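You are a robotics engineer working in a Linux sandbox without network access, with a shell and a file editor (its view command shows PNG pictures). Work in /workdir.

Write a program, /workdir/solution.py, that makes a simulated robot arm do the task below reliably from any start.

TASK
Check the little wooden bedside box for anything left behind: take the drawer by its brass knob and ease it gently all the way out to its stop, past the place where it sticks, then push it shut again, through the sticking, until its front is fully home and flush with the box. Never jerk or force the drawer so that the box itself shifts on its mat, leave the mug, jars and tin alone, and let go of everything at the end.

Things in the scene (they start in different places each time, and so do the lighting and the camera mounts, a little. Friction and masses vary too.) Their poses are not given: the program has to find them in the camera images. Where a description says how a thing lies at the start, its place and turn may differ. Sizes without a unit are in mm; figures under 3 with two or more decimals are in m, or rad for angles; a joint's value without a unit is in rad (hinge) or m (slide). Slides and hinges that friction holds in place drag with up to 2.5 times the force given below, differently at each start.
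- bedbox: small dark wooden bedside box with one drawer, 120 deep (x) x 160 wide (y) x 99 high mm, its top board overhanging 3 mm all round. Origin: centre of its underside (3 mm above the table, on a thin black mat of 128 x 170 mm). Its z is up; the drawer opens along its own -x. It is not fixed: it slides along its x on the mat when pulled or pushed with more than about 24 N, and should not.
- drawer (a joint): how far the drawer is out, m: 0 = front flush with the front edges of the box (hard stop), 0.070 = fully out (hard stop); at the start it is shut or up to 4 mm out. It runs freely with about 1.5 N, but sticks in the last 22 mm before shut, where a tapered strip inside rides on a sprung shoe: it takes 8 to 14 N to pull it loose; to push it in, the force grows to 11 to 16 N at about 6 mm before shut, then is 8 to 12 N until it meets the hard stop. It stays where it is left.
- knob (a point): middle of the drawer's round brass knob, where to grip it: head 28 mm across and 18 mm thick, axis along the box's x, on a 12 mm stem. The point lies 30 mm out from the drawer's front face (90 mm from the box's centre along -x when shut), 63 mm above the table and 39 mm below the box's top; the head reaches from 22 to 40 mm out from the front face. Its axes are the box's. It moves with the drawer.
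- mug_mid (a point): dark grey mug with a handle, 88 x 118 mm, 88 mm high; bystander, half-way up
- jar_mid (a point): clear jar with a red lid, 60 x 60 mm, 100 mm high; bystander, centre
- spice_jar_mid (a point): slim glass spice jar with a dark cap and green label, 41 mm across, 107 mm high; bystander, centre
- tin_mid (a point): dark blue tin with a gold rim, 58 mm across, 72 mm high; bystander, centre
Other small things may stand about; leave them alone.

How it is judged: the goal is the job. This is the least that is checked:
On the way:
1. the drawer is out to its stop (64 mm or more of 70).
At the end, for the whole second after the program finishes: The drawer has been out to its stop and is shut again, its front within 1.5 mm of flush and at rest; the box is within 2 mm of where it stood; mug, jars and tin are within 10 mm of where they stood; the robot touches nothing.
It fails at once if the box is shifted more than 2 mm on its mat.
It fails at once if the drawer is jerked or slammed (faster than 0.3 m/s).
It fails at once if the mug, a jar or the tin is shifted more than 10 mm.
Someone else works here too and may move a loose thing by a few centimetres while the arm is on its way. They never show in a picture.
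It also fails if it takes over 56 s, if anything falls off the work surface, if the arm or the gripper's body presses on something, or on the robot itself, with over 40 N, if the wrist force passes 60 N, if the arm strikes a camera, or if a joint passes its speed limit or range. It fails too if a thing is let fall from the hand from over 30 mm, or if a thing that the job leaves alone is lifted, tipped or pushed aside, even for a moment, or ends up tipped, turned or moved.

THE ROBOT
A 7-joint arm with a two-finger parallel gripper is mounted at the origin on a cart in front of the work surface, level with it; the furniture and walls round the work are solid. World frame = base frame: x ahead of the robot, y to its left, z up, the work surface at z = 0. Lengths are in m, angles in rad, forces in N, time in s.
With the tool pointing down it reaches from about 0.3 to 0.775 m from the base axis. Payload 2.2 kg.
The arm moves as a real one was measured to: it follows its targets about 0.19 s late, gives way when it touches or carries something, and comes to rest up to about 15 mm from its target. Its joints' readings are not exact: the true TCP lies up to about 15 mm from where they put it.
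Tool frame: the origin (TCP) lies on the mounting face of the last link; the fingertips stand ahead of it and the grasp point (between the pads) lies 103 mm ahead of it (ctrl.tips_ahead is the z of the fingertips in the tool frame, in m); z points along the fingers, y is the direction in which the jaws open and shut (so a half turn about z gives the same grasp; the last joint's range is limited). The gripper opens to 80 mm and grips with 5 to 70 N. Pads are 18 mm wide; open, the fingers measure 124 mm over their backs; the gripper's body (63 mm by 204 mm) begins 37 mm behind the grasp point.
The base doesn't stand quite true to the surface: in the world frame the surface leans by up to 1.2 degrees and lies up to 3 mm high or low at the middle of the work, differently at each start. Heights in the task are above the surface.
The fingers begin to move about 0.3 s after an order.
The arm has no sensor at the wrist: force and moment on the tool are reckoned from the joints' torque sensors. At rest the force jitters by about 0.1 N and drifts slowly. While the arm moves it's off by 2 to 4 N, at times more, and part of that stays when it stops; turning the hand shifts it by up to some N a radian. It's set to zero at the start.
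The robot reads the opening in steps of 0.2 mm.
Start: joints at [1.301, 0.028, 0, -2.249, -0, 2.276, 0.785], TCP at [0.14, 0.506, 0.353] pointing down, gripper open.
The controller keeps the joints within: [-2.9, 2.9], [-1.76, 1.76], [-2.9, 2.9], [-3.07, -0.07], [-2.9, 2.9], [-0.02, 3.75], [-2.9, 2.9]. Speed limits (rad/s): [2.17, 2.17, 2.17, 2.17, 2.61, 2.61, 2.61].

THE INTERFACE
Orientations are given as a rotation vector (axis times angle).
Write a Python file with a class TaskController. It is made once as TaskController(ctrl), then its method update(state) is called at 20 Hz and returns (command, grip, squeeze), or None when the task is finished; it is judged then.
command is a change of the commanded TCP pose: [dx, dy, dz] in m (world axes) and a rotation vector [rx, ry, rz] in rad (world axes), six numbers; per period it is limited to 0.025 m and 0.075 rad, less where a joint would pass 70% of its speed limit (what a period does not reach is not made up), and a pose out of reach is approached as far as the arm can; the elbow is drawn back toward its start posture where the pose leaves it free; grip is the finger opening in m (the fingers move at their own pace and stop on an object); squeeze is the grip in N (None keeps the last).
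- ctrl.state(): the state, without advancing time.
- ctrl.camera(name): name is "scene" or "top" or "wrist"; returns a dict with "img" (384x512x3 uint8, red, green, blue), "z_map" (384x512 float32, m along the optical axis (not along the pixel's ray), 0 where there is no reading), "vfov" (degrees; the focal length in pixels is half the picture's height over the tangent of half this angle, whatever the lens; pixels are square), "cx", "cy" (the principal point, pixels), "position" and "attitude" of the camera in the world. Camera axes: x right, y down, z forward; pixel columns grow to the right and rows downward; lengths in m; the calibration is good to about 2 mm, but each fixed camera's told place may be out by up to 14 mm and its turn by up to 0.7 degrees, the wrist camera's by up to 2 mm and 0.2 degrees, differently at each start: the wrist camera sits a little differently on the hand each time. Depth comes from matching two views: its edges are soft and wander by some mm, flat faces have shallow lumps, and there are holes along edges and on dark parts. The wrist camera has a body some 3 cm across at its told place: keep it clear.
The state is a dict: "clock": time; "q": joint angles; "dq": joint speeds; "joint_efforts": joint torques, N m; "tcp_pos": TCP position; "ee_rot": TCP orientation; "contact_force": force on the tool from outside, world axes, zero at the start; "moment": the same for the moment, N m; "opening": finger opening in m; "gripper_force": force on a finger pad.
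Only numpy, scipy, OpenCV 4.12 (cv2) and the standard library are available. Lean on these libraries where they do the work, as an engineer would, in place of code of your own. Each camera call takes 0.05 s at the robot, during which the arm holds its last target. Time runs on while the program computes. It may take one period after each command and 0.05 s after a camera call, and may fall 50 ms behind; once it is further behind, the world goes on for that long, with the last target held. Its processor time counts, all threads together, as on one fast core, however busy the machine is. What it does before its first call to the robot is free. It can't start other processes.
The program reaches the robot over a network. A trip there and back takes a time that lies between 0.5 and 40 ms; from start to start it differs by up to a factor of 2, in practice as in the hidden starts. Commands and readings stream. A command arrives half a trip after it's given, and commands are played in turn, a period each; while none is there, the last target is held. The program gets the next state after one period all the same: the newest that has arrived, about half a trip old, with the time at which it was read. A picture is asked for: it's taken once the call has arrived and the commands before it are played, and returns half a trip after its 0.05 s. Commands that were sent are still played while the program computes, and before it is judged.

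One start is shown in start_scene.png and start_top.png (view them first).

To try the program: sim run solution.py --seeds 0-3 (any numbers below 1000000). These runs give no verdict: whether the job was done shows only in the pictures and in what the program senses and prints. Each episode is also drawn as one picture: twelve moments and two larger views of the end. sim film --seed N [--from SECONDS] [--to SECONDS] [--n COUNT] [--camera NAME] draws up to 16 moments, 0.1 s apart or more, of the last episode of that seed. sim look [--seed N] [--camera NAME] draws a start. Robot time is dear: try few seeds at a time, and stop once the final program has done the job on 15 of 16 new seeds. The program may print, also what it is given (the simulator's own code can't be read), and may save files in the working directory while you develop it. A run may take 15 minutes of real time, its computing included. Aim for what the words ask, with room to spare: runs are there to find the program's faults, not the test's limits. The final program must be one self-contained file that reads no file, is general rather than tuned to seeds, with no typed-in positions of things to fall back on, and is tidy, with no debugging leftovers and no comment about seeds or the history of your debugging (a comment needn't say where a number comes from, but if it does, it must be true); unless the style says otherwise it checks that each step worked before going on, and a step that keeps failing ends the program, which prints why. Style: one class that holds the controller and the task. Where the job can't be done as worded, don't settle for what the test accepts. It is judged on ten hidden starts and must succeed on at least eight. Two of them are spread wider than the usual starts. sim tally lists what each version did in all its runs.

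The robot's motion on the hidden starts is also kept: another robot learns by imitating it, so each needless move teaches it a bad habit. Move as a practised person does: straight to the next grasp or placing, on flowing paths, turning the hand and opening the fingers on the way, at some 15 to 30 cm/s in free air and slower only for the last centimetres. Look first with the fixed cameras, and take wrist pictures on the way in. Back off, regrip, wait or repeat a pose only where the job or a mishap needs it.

View /workdir/start_scene.png

View /workdir/start_top.png

```bash
cd /workdir; ls -la; sim --help; sim run --help; sim look --help; sim film --help; nproc
```

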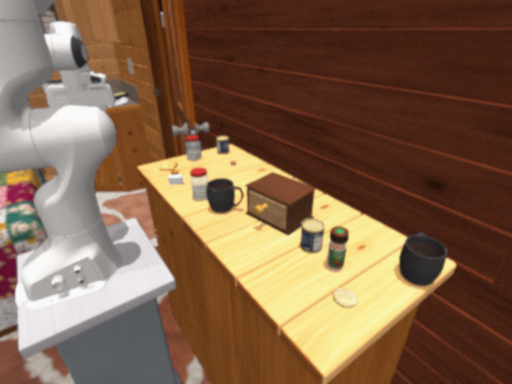

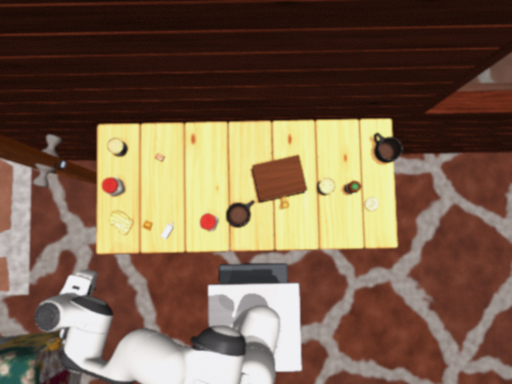

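```text
total 576
drwxr-xr-x  3 agent agent   4096 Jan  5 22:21 .
drwxr-xr-x 23 root  root    4096 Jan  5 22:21 ..
drwxr-xr-x  2 agent agent   4096 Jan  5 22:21 pics
-rw-r--r--  1 agent agent 306071 Jan  1  1970 start_scene.png
-rw-r--r--  1 agent agent 266468 Jan  1  1970 start_top.png
usage: sim [-h] {run,look,film,tally} ...

positional arguments:
  {run,look,film,tally}

options:
  -h, --help            show this help message and exit
usage: sim run [-h] [--seeds SEEDS] [--film] program

positional arguments:
  program

options:
  -h, --help     show this help message and exit
  --seeds SEEDS
  --film
usage: sim look [-h] [--seed SEED] [--camera CAMERA]

options:
  -h, --help       show this help message and exit
  --seed SEED
  --camera CAMERA
usage: sim film [-h] [--seed SEED] [--from START] [--to STOP] [--n N]
                [--camera CAMERA]

options:
  -h, --help       show this help message and exit
  --seed SEED
  --from START
  --to STOP
  --n N
  --camera CAMERA
4
```

```bash
cd /workdir; mkdir -p dev data; cat > dev/grab.py <<'E'
import numpy as np, pickle, time, os
class TaskController:
    def __init__(s, ctrl):
        s.c=ctrl
        d={n:ctrl.camera(n) for n in ("scene","top","wrist")}
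        d['state']=ctrl.state()
        k=len(os.listdir('data'))
        name='data/s_%d.pkl'%int(abs(d['top']['position'][0])*1e7)
        pickle.dump(d,open(name,'wb'))
        print(name, ctrl.tips_ahead, [a for a in dir(ctrl) if a[0]!='_'])
        for n in ("scene","top","wrist"): print(n,{k:v for k,v in d[n].items() if k not in('img','z_map')})
        print(d['state'])
    def update(s,st): return None
E
sim run dev/grab.py --seeds 0-7; ls pics data
```

```text
seed 0: ran (1.52 s)
  peaks (forces smoothed over 0.04 s; joint_speed as a share of its limit): {'wrist_N': 0.03, 'joint_speed': 0.0}
  printed:
    data/s_3322682.pkl 0.1122 ['Unreachable', 'camera', 'state', 'tips_ahead']
    scene {'vfov': 65.25729732318965, 'cx': 255.36987519630452, 'cy': 191.21698328454266, 'position': array([ 0.01946566, -0.69461577,  0.47522879]), 'attitude': array([-1.94042537,  0.63447375, -0.33964603])}
    top {'vfov': 42.974311229691324, 'cx': 254.063164230454, 'cy': 187.67440072027364, 'position': array([3.32268237e-01, 1.57033991e-03, 1.73820125e+00]), 'attitude': array([-2.16219673,  2.16984861, -0.09596989])}
    wrist {'vfov': 49.478029439374026, 'cx': 258.6174581201625, 'cy': 192.36005930831124, 'position': array([0.15743961, 0.58107308, 0.33139861]), 'attitude': array([ 2.75699098, -0.37395779, -0.06910016])}
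    {'clock': 0.2083, 'q': array([ 1.30090201e+00,  3.13285013e-02,  9.81663332e-05, -2.24857912e+00,
            1.33012621e-06,  2.27620232e+00,  7.85400913e-01]), 'dq': array([-0.00211133,  0.00030675, -0.00193092,  0.00052259,  0.00311614,
           -0.00168391, -0.0010057 ]), 'joint_efforts': array([ -0.10138966, -29.91916052,  -0.06925561,  21.03839962,
             0.46661289,   2.35868019,   0.03437979]), 'tcp_pos': array([0.13996145, 0.50611869, 0.35150278]), 'ee_rot': array([ 2.49823871,  1.90113467, -0.00463224]), 'contact_force': array([ 0.00511478, -0.02080211,  0.05017124]), 'moment': array([-0.01160442, -0.00598005,  0.00683636]), 'gripper_force': 0.0, 'opening': 0.080556}
seed 1: ran (1.5 s)
  peaks (forces smoothed over 0.04 s; joint_speed as a share of its limit): {'wrist_N': 0.04, 'joint_speed': 0.0}
  printed:
    data/s_3501251.pkl 0.1122 ['Unreachable', 'camera', 'state', 'tips_ahead']
    scene {'vfov': 65.25729732318965, 'cx': 255.36987519630452, 'cy': 191.21698328454266, 'position': array([ 0.04686409, -0.66803831,  0.48303984]), 'attitude': array([-1.96592797,  0.62414633, -0.35890092])}
    top {'vfov': 42.974311229691324, 'cx': 254.063164230454, 'cy': 187.67440072027364, 'position': array([0.35012514, 0.01513833, 1.72686349]), 'attitude': array([-2.1679359 ,  2.20960187, -0.06939547])}
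    wrist {'vfov': 49.478029439374026, 'cx': 258.6174581201625, 'cy': 192.36005930831124, 'position': array([0.15744069, 0.58107482, 0.33137654]), 'attitude': array([ 2.75695814, -0.37395347, -0.06910599])}
    {'clock': 0.1917, 'q': array([ 1.30090004e+00,  3.13676285e-02,  1.01923107e-04, -2.24857254e+00,
            6.40002988e-08,  2.27620335e+00,  7.85398680e-01]), 'dq': array([-0.0021713 , -0.00081168, -0.00154221, -0.00039299, -0.0001393 ,
            0.00046968,  0.00191074]), 'joint_efforts': array([ -0.48556999, -29.59680877,  -0.44212904,  21.22238278,
             0.47183413,   2.38724112,   0.0458497 ]), 'tcp_pos': array([0.13996132, 0.5061216 , 0.35148518]), 'ee_rot': array([ 2.49821835,  1.90112871, -0.00467077]), 'contact_force': array([-0.00520546, -0.02585931, -0.0861189 ]), 'moment': array([ 0.00786022, -0.00145038,  0.00774016]), 'gripper_force': 0.0, 'opening': 0.080556}
seed 2: ran (1.52 s)
  peaks (forces smoothed over 0.04 s; joint_speed as a share of its limit): {'wrist_N': 0.04, 'joint_speed': 0.0}
  printed:
    data/s_3086325.pkl 0.1122 ['Unreachable', 'camera', 'state', 'tips_ahead']
    scene {'vfov': 65.25729732318965, 'cx': 255.36987519630452, 'cy': 191.21698328454266, 'position': array([ 0.01039654, -0.68972475,  0.4689567 ]), 'attitude': array([-1.95655515,  0.60613123, -0.37101224])}
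    top {'vfov': 42.974311229691324, 'cx': 254.063164230454, 'cy': 187.67440072027364, 'position': array([ 0.30863255, -0.022549  ,  1.76097008]), 'attitude': array([-2.12388783,  2.19224497, -0.09099043])}
    wrist {'vfov': 49.478029439374026, 'cx': 258.6174581201625, 'cy': 192.36005930831124, 'position': array([0.15743866, 0.58107411, 0.33139995]), 'attitude': array([ 2.75699821, -0.37395893, -0.06909894])}
    {'clock': 0.2083, 'q': array([ 1.30090020e+00,  3.13203520e-02,  1.01011297e-04, -2.24858058e+00,
            1.49210949e-07,  2.27620135e+00,  7.85399914e-01]), 'dq': array([ 0.00090719,  0.00082555, -0.00111421,  0.00029463,  0.00251835,
            0.00206993, -0.00048256]), 'joint_efforts': array([-1.66783991e-02, -3.00082521e+01,  1.75072608e-02,  2.10414627e+01,
            4.52600862e-01,  2.36183681e+00,  2.71779644e-02]), 'tcp_pos': array([0.13996077, 0.50611816, 0.35150634]), 'ee_rot': array([ 2.4982383 ,  1.90113988, -0.00462433]), 'contact_force': array([-0.05585305, -0.16059935, -0.06214199]), 'moment': array([-0.00572616,  0.000497  , -0.00229682]), 'gripper_force': 0.0, 'opening': 0.080556}
seed 3: ran (1.48 s)
  peaks (forces smoothed over 0.04 s; joint_speed as a share of its limit): {'wrist_N': 0.04, 'joint_speed': 0.0}
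  printed:
    data/s_2943469.pkl 0.1122 ['Unreachable', 'camera', 'state', 'tips_ahead']
    scene {'vfov': 65.25729732318965, 'cx': 255.36987519630452, 'cy': 191.21698328454266, 'position': array([ 0.01475392, -0.67240295,  0.47013716]), 'attitude': array([-1.96934469,  0.54651084, -0.39741229])}
    top {'vfov': 42.974311229691324, 'cx': 254.063164230454, 'cy': 187.67440072027364, 'position': array([ 0.29434694, -0.00812418,  1.74975099]), 'attitude': array([-2.15213474,  2.17887054, -0.11123986])}
    wrist {'vfov': 49.478029439374026, 'cx': 258.6174581201625, 'cy': 192.36005930831124, 'position': array([0.15747881, 0.58106285, 0.33139773]), 'attitude': array([ 2.75697761, -0.37405211, -0.06911473])}
    {'clock': 0.1833, 'q': array([ 1.30090065e+00,  3.13281057e-02,  3.12281623e-05, -2.24857928e+00,
           -1.17135471e-06,  2.27620102e+00,  7.85401348e-01]), 'dq': array([-0.00074126, -0.00157858,  0.00101839, -0.00025678,  0.00044924,
            0.00111563,  0.00381695]), 'joint_efforts': array([  0.45671656, -29.92416415,   0.48242269,  21.03744134,
             0.44732237,   2.34981297,   0.04050774]), 'tcp_pos': array([0.13999597, 0.50610894, 0.35150281]), 'ee_rot': array([ 2.49829952,  1.90104861, -0.00462988]), 'contact_force': array([-0.00327645, -0.23515457,  0.0032793 ]), 'moment': array([-0.00809862, -0.00770914,  0.00623219]), 'gripper_force': 0.0, 'opening': 0.080556}
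seed 4: ran (1.5 s)
  peaks (forces smoothed over 0.04 s; joint_speed as a share of its limit): {'wrist_N': 0.02, 'joint_speed': 0.0}
  printed:
    data/s_3455732.pkl 0.1122 ['Unreachable', 'camera', 'state', 'tips_ahead']
    scene {'vfov': 65.25729732318965, 'cx': 255.36987519630452, 'cy': 191.21698328454266, 'position': array([ 0.03586594, -0.65946959,  0.51455885]), 'attitude': array([-2.00823757,  0.62855686, -0.35747746])}
    top {'vfov': 42.974311229691324, 'cx': 254.063164230454, 'cy': 187.67440072027364, 'position': array([0.34557328, 0.01635928, 1.72234079]), 'attitude': array([-2.13831764,  2.22062942, -0.10565064])}
    wrist {'vfov': 49.478029439374026, 'cx': 258.6174581201625, 'cy': 192.36005930831124, 'position': array([0.15744143, 0.58107435, 0.33137536]), 'attitude': array([ 2.75695613, -0.37395286, -0.06910628])}
    {'clock': 0.1917, 'q': array([ 1.30089920e+00,  3.13705791e-02,  1.00724449e-04, -2.24857111e+00,
            4.85217221e-08,  2.27620262e+00,  7.85399753e-01]), 'dq': array([-0.00104133, -0.00187998,  0.00062222,  0.00058414, -0.00217164,
            0.00494425, -0.00051859]), 'joint_efforts': array([ -0.29592813, -29.52872456,  -0.26476013,  21.19638395,
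             0.48337821,   2.38974985,   0.04653033]), 'tcp_pos': array([0.13996246, 0.5061217 , 0.35148418]), 'ee_rot': array([ 2.49822018,  1.90112398, -0.00467354]), 'contact_force': array([-0.00939044, -0.03362542,  0.0293459 ]), 'moment': array([-0.01019114, -0.00248002,  0.00272255]), 'gripper_force': 0.0, 'opening': 0.080556}
seed 5: ran (1.5 s)
  peaks (forces smoothed over 0.04 s; joint_speed as a share of its limit): {'wrist_N': 0.03, 'joint_speed': 0.0}
  printed:
    data/s_3029594.pkl 0.1122 ['Unreachable', 'camera', 'state', 'tips_ahead']
    scene {'vfov': 65.25729732318965, 'cx': 255.36987519630452, 'cy': 191.21698328454266, 'position': array([ 0.03019053, -0.66467362,  0.465952  ]), 'attitude': array([-1.92202485,  0.63141562, -0.37180411])}
    top {'vfov': 42.974311229691324, 'cx': 254.063164230454, 'cy': 187.67440072027364, 'position': array([ 0.30295949, -0.02104121,  1.74906361]), 'attitude': array([-2.13141333,  2.18770976, -0.09923672])}
    wrist {'vfov': 49.478029439374026, 'cx': 258.6174581201625, 'cy': 192.36005930831124, 'position': array([0.15743807, 0.58107401, 0.33140366]), 'attitude': array([ 2.75700311, -0.37395934, -0.06909811])}
    {'clock': 0.1917, 'q': array([ 1.30089988e+00,  3.13127362e-02,  1.00952102e-04, -2.24858268e+00,
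           -1.05476569e-06,  2.27620301e+00,  7.85400330e-01]), 'dq': array([-0.00315237,  0.0028686 , -0.00156604,  0.00312452,  0.00176122,
           -0.00170423, -0.00053009]), 'joint_efforts': array([ -0.15030337, -30.04533439,  -0.11287344,  20.98191428,
             0.45177614,   2.36727526,   0.04756919]), 'tcp_pos': array([0.13996083, 0.50611754, 0.35150958]), 'ee_rot': array([ 2.4982412 ,  1.90114206, -0.0046145 ]), 'contact_force': array([ 0.21579307, -0.01369386,  0.06380555]), 'moment': array([-0.01430269,  0.0046037 ,  0.0129326 ]), 'gripper_force': 0.0, 'opening': 0.080556}
seed 6: ran (1.49 s)
  peaks (forces smoothed over 0.04 s; joint_speed as a share of its limit): {'wrist_N': 0.03, 'joint_speed': 0.0}
  printed:
    data/s_3316251.pkl 0.1122 ['Unreachable', 'camera', 'state', 'tips_ahead']
    scene {'vfov': 65.25729732318965, 'cx': 255.36987519630452, 'cy': 191.21698328454266, 'position': array([ 0.04616337, -0.65644107,  0.51073921]), 'attitude': array([-1.96790962,  0.63232584, -0.34391292])}
    top {'vfov': 42.974311229691324, 'cx': 254.063164230454, 'cy': 187.67440072027364, 'position': array([ 0.33162511, -0.01381625,  1.7613509 ]), 'attitude': array([-2.20691603,  2.1482328 , -0.08952522])}
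    wrist {'vfov': 49.478029439374026, 'cx': 258.6174581201625, 'cy': 192.36005930831124, 'position': array([0.15744028, 0.58107424, 0.33138353]), 'attitude': array([ 2.75696848, -0.37395463, -0.06910378])}
    {'clock': 0.1833, 'q': array([ 1.30089828e+00,  3.13574589e-02,  1.00284185e-04, -2.24857424e+00,
            2.90156993e-07,  2.27620450e+00,  7.85398966e-01]), 'dq': array([ 1.96180653e-03,  1.61459404e-04, -7.99512950e-04,  8.94265566e-04,
            1.02442134e-03, -1.59782304e-03,  5.08574310e-05]), 'joint_efforts': array([-4.34082177e-01, -2.96631388e+01, -3.90242140e-01,  2.11483098e+01,
            4.85591293e-01,  2.38986657e+00,  2.84379428e-02]), 'tcp_pos': array([0.13996288, 0.50612058, 0.35148988]), 'ee_rot': array([ 2.49822672,  1.90112752, -0.0046589 ]), 'contact_force': array([-0.0384709 ,  0.09964361,  0.06027586]), 'moment': array([ 0.00401896, -0.00560751, -0.02079401]), 'gripper_force': 0.0, 'opening': 0.080556}
seed 7: ran (1.5 s)
  peaks (forces smoothed over 0.04 s; joint_speed as a share of its limit): {'wrist_N': 0.05, 'joint_speed': 0.0}
  printed:
    data/s_3047065.pkl 0.1122 ['Unreachable', 'camera', 'state', 'tips_ahead']
    scene {'vfov': 65.25729732318965, 'cx': 255.36987519630452, 'cy': 191.21698328454266, 'position': array([-0.00113663, -0.683569  ,  0.45784941]), 'attitude': array([-1.90322049,  0.64572921, -0.39156046])}
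    top {'vfov': 42.974311229691324, 'cx': 254.063164230454, 'cy': 187.67440072027364, 'position': array([ 0.30470659, -0.01003964,  1.72315518]), 'attitude': array([-2.15711699,  2.1834294 , -0.11659336])}
    wrist {'vfov': 49.478029439374026, 'cx': 258.6174581201625, 'cy': 192.36005930831124, 'position': array([0.15744883, 0.58106834, 0.33140783]), 'attitude': array([ 2.75700375, -0.37397865, -0.06910072])}
    {'clock': 0.1917, 'q': array([ 1.30090019e+00,  3.13083617e-02,  8.85950441e-05, -2.24858349e+00,
            1.48589613e-06,  2.27620152e+00,  7.85400396e-01]), 'dq': array([-0.00039396, -0.00274028,  0.0016682 , -0.00010999,  0.00311327,
           -0.00254636,  0.0020361 ]), 'joint_efforts': array([  0.10353137, -30.08035218,   0.12889341,  20.92609459,
             0.45307667,   2.33574842,   0.03645421]), 'tcp_pos': array([0.13996674, 0.50611541, 0.3515114 ]), 'ee_rot': array([ 2.49825628,  1.90112639, -0.0046134 ]), 'contact_force': array([-0.09606811,  0.06033036, -0.11993068]), 'moment': array([0.00920331, 0.0129957 , 0.00401402]), 'gripper_force': 0.0, 'opening': 0.080556}
8 run
data:
s_2943469.pkl
s_3029594.pkl
s_3047065.pkl
s_3086325.pkl
s_3316251.pkl
s_3322682.pkl
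s_3455732.pkl
s_3501251.pkl

pics:
```

```bash
cd /workdir; cat > dev/view.py <<'E'
import numpy as np,pickle,glob,cv2
from scipy.spatial.transform import Rotation as R
def cloud(c):
    f=192/np.tan(np.radians(c['vfov'])/2);v,u=np.mgrid[:384,:512];z=c['z_map']
    return np.dstack([(u-c['cx'])/f*z,(v-c['cy'])/f*z,z])@R.from_rotvec(c['attitude']).as_matrix().T+c['position']
if __name__=='__main__':
  rows=[]
  for f in sorted(glob.glob('data/s_*.pkl')):
    d=pickle.load(open(f,'rb'));r=[]
    for n,sl in(('top',np.s_[110:270,170:370]),('scene',np.s_[130:290,180:380])):
        c=d[n];P=cloud(c)
        h=cv2.applyColorMap(np.clip((P[...,2]+.03)/.16*255,0,255).astype('u1'),cv2.COLORMAP_JET);h[c['z_map']==0]=0
        r+=[c['img'][sl][...,::-1],h[sl]]
    rows.append(np.hstack(r))
  cv2.imwrite('pics/a.png',cv2.resize(np.vstack(rows[:4]),None,fx=2,fy=2))
  cv2.imwrite('pics/b.png',cv2.resize(np.vstack(rows[4:8]),None,fx=2,fy=2))
  s=d['state'];Rt=R.from_rotvec(s['ee_rot']);w=d['wrist']
  print(Rt.as_matrix(),Rt.inv().apply(w['position']-s['tcp_pos']),(Rt.inv()*R.from_rotvec(w['attitude'])).as_matrix())
  cv2.imwrite('pics/w.png',w['img'][...,::-1])
E
python3 dev/view.py
```

View /workdir/pics/a.png

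View /workdir/pics/b.png

View /workdir/pics/w.png

```text
[[ 2.66533077e-01  9.63825254e-01 -9.99110760e-04]
 [ 9.63818528e-01 -2.66534949e-01 -3.60076354e-03]
 [-3.73680477e-03 -3.23887856e-06 -9.99993018e-01]] [ 0.07697528 -0.00313052  0.01982114] [[ 7.54384506e-05 -9.36536188e-01 -3.50570910e-01]
 [ 9.99999882e-01  2.38576423e-04 -4.22159990e-04]
 [ 4.79006061e-04 -3.50570837e-01  9.36536096e-01]]
```

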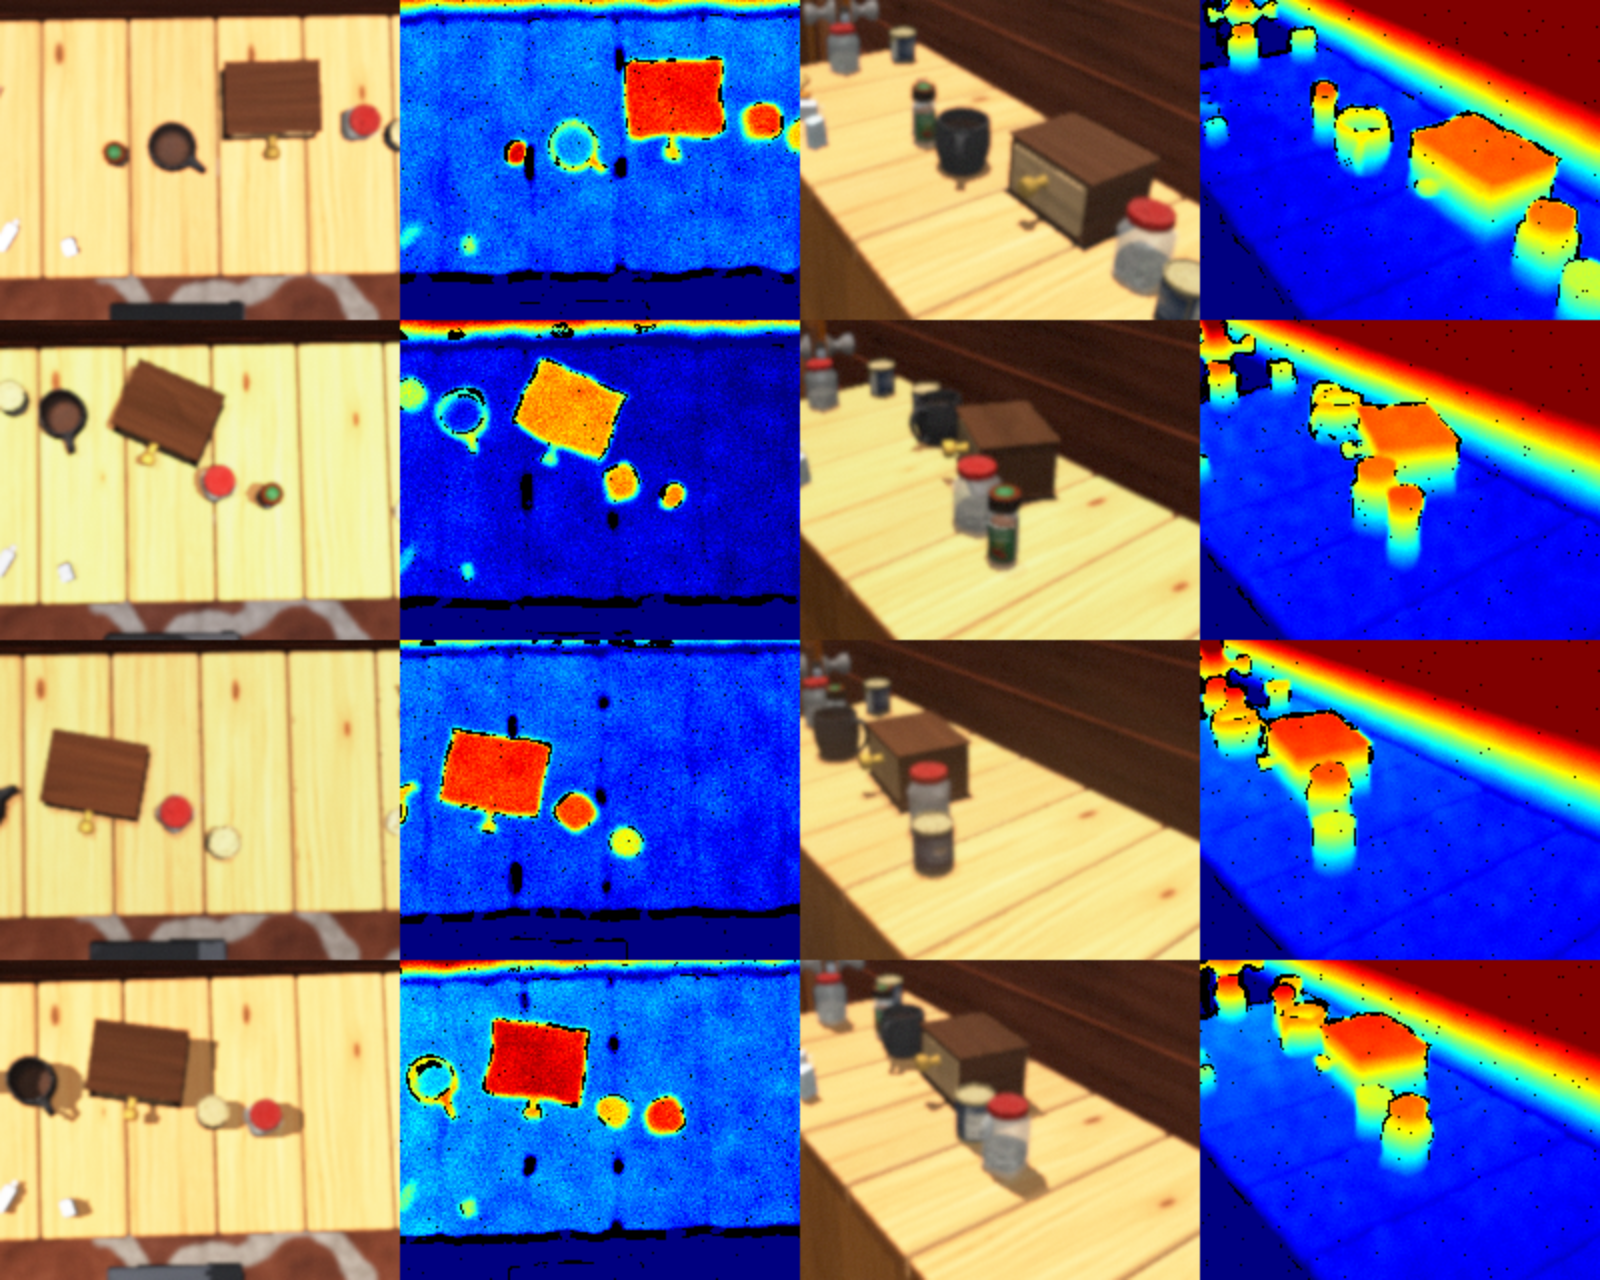

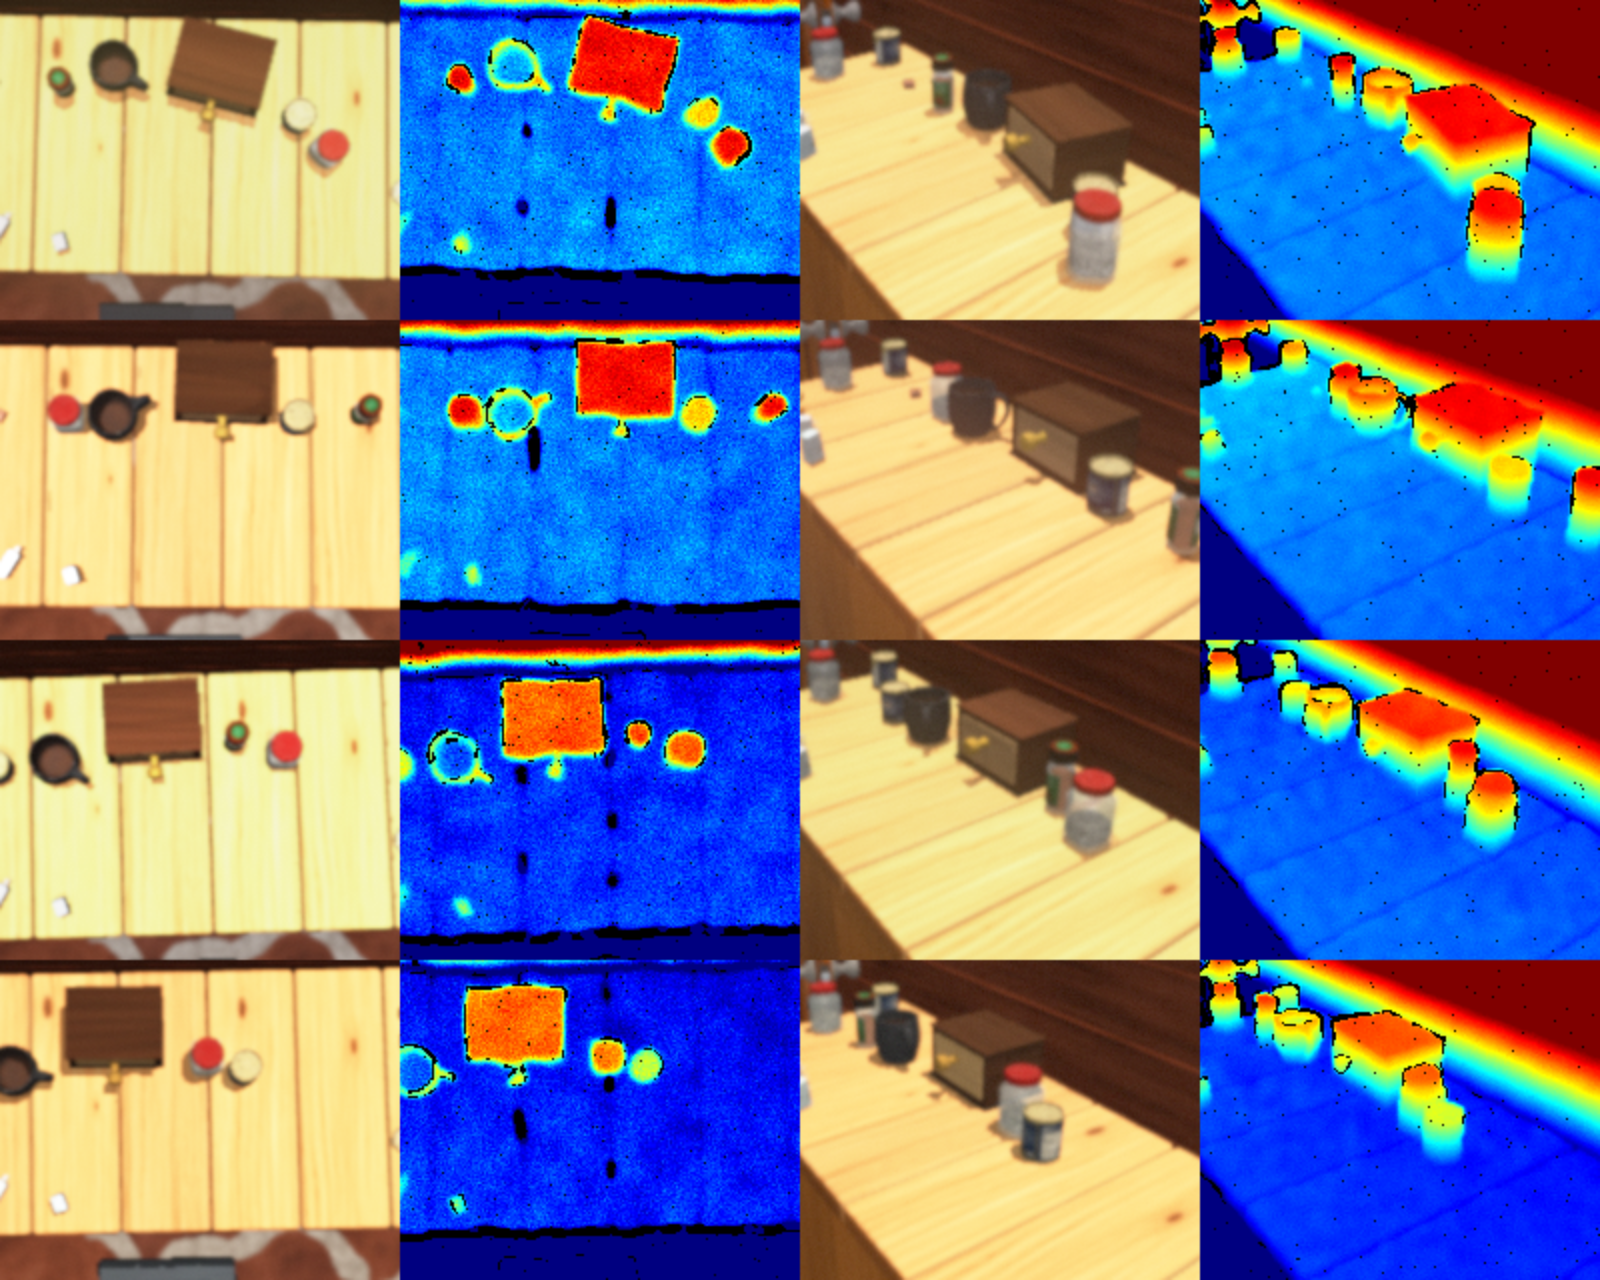

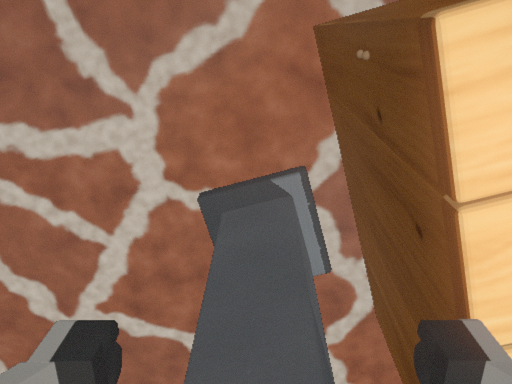

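```bash
cd /workdir; cat > dev/top.py <<'E'
import sys;sys.path.insert(0,'dev')
from view import *
from scipy import ndimage as nd
out=np.zeros((500,800,3),'u1')
for k,f in enumerate(sorted(glob.glob('data/s_*.pkl'))):
    c=pickle.load(open(f,'rb'))['top'];P=cloud(c);ok=c['z_map']>0
    m=ok&(abs(P[...,2])<.035)&(P[...,0]>.3)&(P[...,0]<.9)&(c['img'][...,0]>130)
    p=P[m]
    for t in(.02,.01,.006):
        A=np.c_[p[:,:2],np.ones(len(p))];w=np.linalg.lstsq(A,p[:,2],rcond=None)[0];p=p[abs(A@w-p[:,2])<t]
    H=P[...,2]-P[...,:2]@w[:2]-w[2]
    m=(ok&(abs(H-.102)<.012)).astype('u1');m=cv2.morphologyEx(m,cv2.MORPH_CLOSE,np.ones((3,3)));m=cv2.morphologyEx(m,cv2.MORPH_OPEN,np.ones((7,7)))
    L,n=nd.label(m)
    for i in range(1,n+1):
        q=P[(L==i)&ok]
        if len(q)<600: continue
        r=cv2.minAreaRect(q[:,:2].astype('f4'));a=np.radians(r[2]+(90 if r[1][0]>r[1][1] else 0));a=(a+np.pi/2)%np.pi-np.pi/2
        print(f,w.round(3),np.round(r[0],3),np.round(r[1],3),np.degrees(a).round(1),np.percentile(p[:,0],[.5,99.5]).round(3), 'wall',np.median(P[ok&(H>.15)&(H<.3)&(P[...,0]>.6)][:,0]).round(3))
        mm=ok&(H>.05)&(H<.13);z=(P[mm][:,:2]-r[0])@np.array([[np.cos(a),-np.sin(a)],[np.sin(a),np.cos(a)]])
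        for (x,y),h in zip(z,H[mm]):
            if x<.07: cv2.circle(out,(int(400-y*1500),int(150-x*1500)),1,(255,int((h-.05)*4000),0) if h<.085 else (0,0,255))
cv2.rectangle(out,(400-153,150+135),(400+153,480),(0,255,0))
cv2.imwrite('pics/a.png',out)
E
python3 dev/top.py
```

View /workdir/pics/a.png

```text
data/s_2943469.pkl [ 0.014 -0.001 -0.002] [ 0.567 -0.186] [0.119 0.157] 0.4 [0.302 0.726] wall 0.741
data/s_3029594.pkl [-0.007  0.018 -0.012] [ 0.596 -0.003] [0.162 0.123] -25.1 [0.302 0.729] wall 0.749
data/s_3047065.pkl [ 0.016  0.017 -0.008] [0.512 0.106] [0.161 0.119] -8.3 [0.302 0.735] wall 0.75
data/s_3086325.pkl [0.006 0.017 0.007] [0.579 0.06 ] [0.156 0.12 ] -8.5 [0.302 0.741] wall 0.757
data/s_3316251.pkl [-0.015 -0.002  0.018] [ 0.634 -0.098] [0.16  0.122] -12.4 [0.302 0.727] wall 0.749
data/s_3322682.pkl [-0.007  0.013  0.013] [ 0.661 -0.08 ] [0.154 0.121] -0.2 [0.302 0.732] wall 0.753
data/s_3455732.pkl [-0.023 -0.002  0.008] [0.624 0.021] [0.16  0.126] -1.6 [0.302 0.715] wall 0.738
data/s_3501251.pkl [-0.022  0.008  0.003] [0.614 0.106] [0.16  0.122] -1.2 [0.302 0.719] wall 0.741
```

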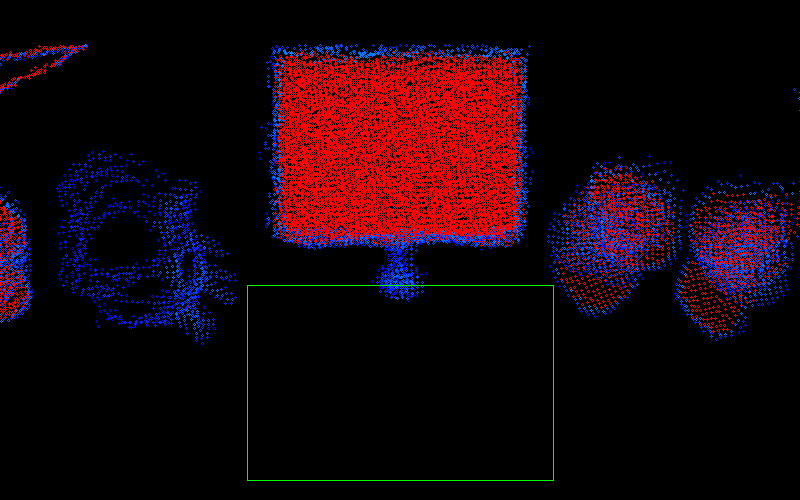

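```bash
cd /workdir; cat > dev/exp1.py <<'E'
import numpy as np, pickle, cv2
from scipy import ndimage as nd
from scipy.spatial.transform import Rotation as R
def cloud(c):
    f=192/np.tan(np.radians(c['vfov'])/2);v,u=np.mgrid[:384,:512];z=c['z_map']
    return np.dstack([(u-c['cx'])/f*z,(v-c['cy'])/f*z,z])@R.from_rotvec(c['attitude']).as_matrix().T+c['position']
class TaskController:
    def __init__(s,ctrl):
        s.c=ctrl;s.g=s.run();s.log=[];s.pics=[]
    def update(s,st):
        s.st=st
        r=next(s.g,None)
        if r is None: pickle.dump((s.log,s.pics),open('data/e_%d.pkl'%s.id,'wb'))
        return r
    def go(s,p,r):
        t=p-r.apply([0,0,.103]);d=np.r_[t-s.t,(r*s.r.inv()).as_rotvec()];s.t=t;s.r=r
        s.log.append((s.st,t,r.as_rotvec()))
        return d,.056,20
    def run(s):
        c=s.c.camera('top');s.id=int(c['position'][0]*1e7);print(s.id);P=cloud(c);ok=c['z_map']>0
        m=ok&(abs(P[...,2])<.035)&(P[...,0]>.3)&(P[...,0]<.9)&(c['img'][...,0]>130)
        p=P[m]
        for t in(.02,.01,.006):
            A=np.c_[p[:,:2],np.ones(len(p))];w=np.linalg.lstsq(A,p[:,2],rcond=None)[0];p=p[abs(A@w-p[:,2])<t]
        H=P[...,2]-P[...,:2]@w[:2]-w[2]
        m=(ok&(abs(H-.102)<.012)).astype('u1');m=cv2.morphologyEx(m,cv2.MORPH_CLOSE,np.ones((3,3)));m=cv2.morphologyEx(m,cv2.MORPH_OPEN,np.ones((7,7)))
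        L,n=nd.label(m);i=np.argmax(np.bincount(L.ravel())[1:])+1
        r=cv2.minAreaRect(P[(L==i)&ok][:,:2].astype('f4'));a=np.radians(r[2]+(90 if r[1][0]>r[1][1] else 0));a=(a+np.pi/2)%np.pi-np.pi/2
        B=R.from_euler('z',a);K=np.r_[r[0],.063]+B.apply([-.09,0,0]);G=B*R.from_euler('y',-np.radians(25))*R.from_euler('x',np.pi)
        print(K,a)
        s.t=s.st['tcp_pos'];s.r=r0=R.from_rotvec(s.st['ee_rot']);p0=s.t+r0.apply([0,0,.103]);z=G.apply([0,0,1])
        u=np.linspace(0,1,300)[:,None];e=K-.04*z;c2=K-.2*z;c1=K-.24*z;c1=(c1+p0)/2
        path=(1-u)**3*p0+3*u*(1-u)**2*c1+3*u*u*(1-u)*c2+u**3*e
        S=np.r_[0,np.cumsum(np.linalg.norm(np.diff(path,axis=0),axis=1))];d=0;v=0;marks=[.17,.12,.07,.03]
        while d<S[-1]:
            v=min(.28,v+.035,.03+1.8*(S[-1]-d));d+=v*.05
            p=np.array([np.interp(d,S,path[:,k]) for k in range(3)]);f=min(1,d/(S[-1]-.1));f=f*(2-f)
            yield s.go(p,R.from_rotvec(f*(G*r0.inv()).as_rotvec())*r0)
            if marks and S[-1]-d<marks[0]: marks.pop(0);s.pics.append((s.c.camera('wrist'),s.st,s.c.state()))
        for i in range(20): yield s.go(p,G)
        s.pics.append((s.c.camera('wrist'),s.st,s.c.state()))
        x=B.apply([1,0,0])
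        for vv,n in((-.01,30),(0,10),(-.04,25),(0,10),(.04,25),(.008,35),(0,15)):
            for i in range(n): p=p+x*vv*.05;yield s.go(p,G)
        s.pics.append((s.c.camera('wrist'),s.st,s.c.state()))
E
sim run dev/exp1.py --seeds 5-7
cat > dev/p1.py <<'E'
import sys;sys.path.insert(0,'dev')
from view import *
import matplotlib; matplotlib.use('Agg'); import matplotlib.pyplot as plt
fs=sorted(glob.glob('data/e_*'));fig,ax=plt.subplots(4,3,figsize=(18,13));rows=[]
for k,f in enumerate(fs):
    log,pics=pickle.load(open(f,'rb'))
    t=np.array([l[0]['clock'] for l in log]);p=np.array([l[0]['tcp_pos'] for l in log]);c=np.array([l[1] for l in log])
    cd=np.array([np.interp(t-.22,t,c[:,i]) for i in range(3)]).T
    ax[0,k].plot(t,(p-cd)*1e3);ax[1,k].plot(t,[l[0]['contact_force'] for l in log]);m=t>4
    ax[2,k].plot(t[m],c[m,0],t[m],p[m,0]);ax[3,k].plot(t,[np.degrees((R.from_rotvec(l[0]['ee_rot'])*R.from_rotvec(l[2]).inv()).as_rotvec()) for l in log]);ax[3,k].set_ylim(-2,2)
    print(np.round(np.diff(t)[np.diff(t)>.06],3),t[0],log[-1][0]['q'])
    rows.append(np.hstack([x[0]['img'][...,::-1] for x in pics[:5]]))
    if k==0:
        r=[]
        for x in pics[:5]:
            h=cv2.applyColorMap(np.clip((cloud(x[0])[...,2]+.03)/.16*255,0,255).astype('u1'),cv2.COLORMAP_JET);h[x[0]['z_map']==0]=0;r.append(h)
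        rows.append(np.hstack(r))
for a in ax.ravel():a.grid()
plt.tight_layout();plt.savefig('pics/a.png',dpi=90);cv2.imwrite('pics/b.png',cv2.resize(np.vstack(rows),None,fx=.75,fy=.75))
E
python3 dev/p1.py
```

```text
seed 5: ran (13.42 s)
  peaks (forces smoothed over 0.04 s; joint_speed as a share of its limit): {'wrist_N': 1.31, 'joint_speed': 0.54}
  printed:
    3029594
    [0.51513615 0.03563817 0.063     ] -0.43384079264075837
seed 6: ran (13.81 s)
  peaks (forces smoothed over 0.04 s; joint_speed as a share of its limit): {'wrist_N': 1.21, 'joint_speed': 0.39}
  printed:
    3316251
    [ 0.54429522 -0.07679491  0.063     ] -0.22606429334413924
seed 7: ran (13.07 s)
  peaks (forces smoothed over 0.04 s; joint_speed as a share of its limit): {'wrist_N': 1.37, 'joint_speed': 0.7}
  printed:
    3047065
    [0.42575047 0.12093318 0.063     ] -0.18378141787500546
seed 5 drawn, picture: /workdir/pics/film_11_5.png
seed 6 drawn, picture: /workdir/pics/film_11_6.png
seed 7 drawn, picture: /workdir/pics/film_11_7.png
3 run
Traceback (most recent call last):
  File "/workdir/dev/p1.py", line 3, in <module>
    import matplotlib; matplotlib.use('Agg'); import matplotlib.pyplot as plt
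    ^^^^^^^^^^^^^^^^^
ModuleNotFoundError: No module named 'matplotlib'
```

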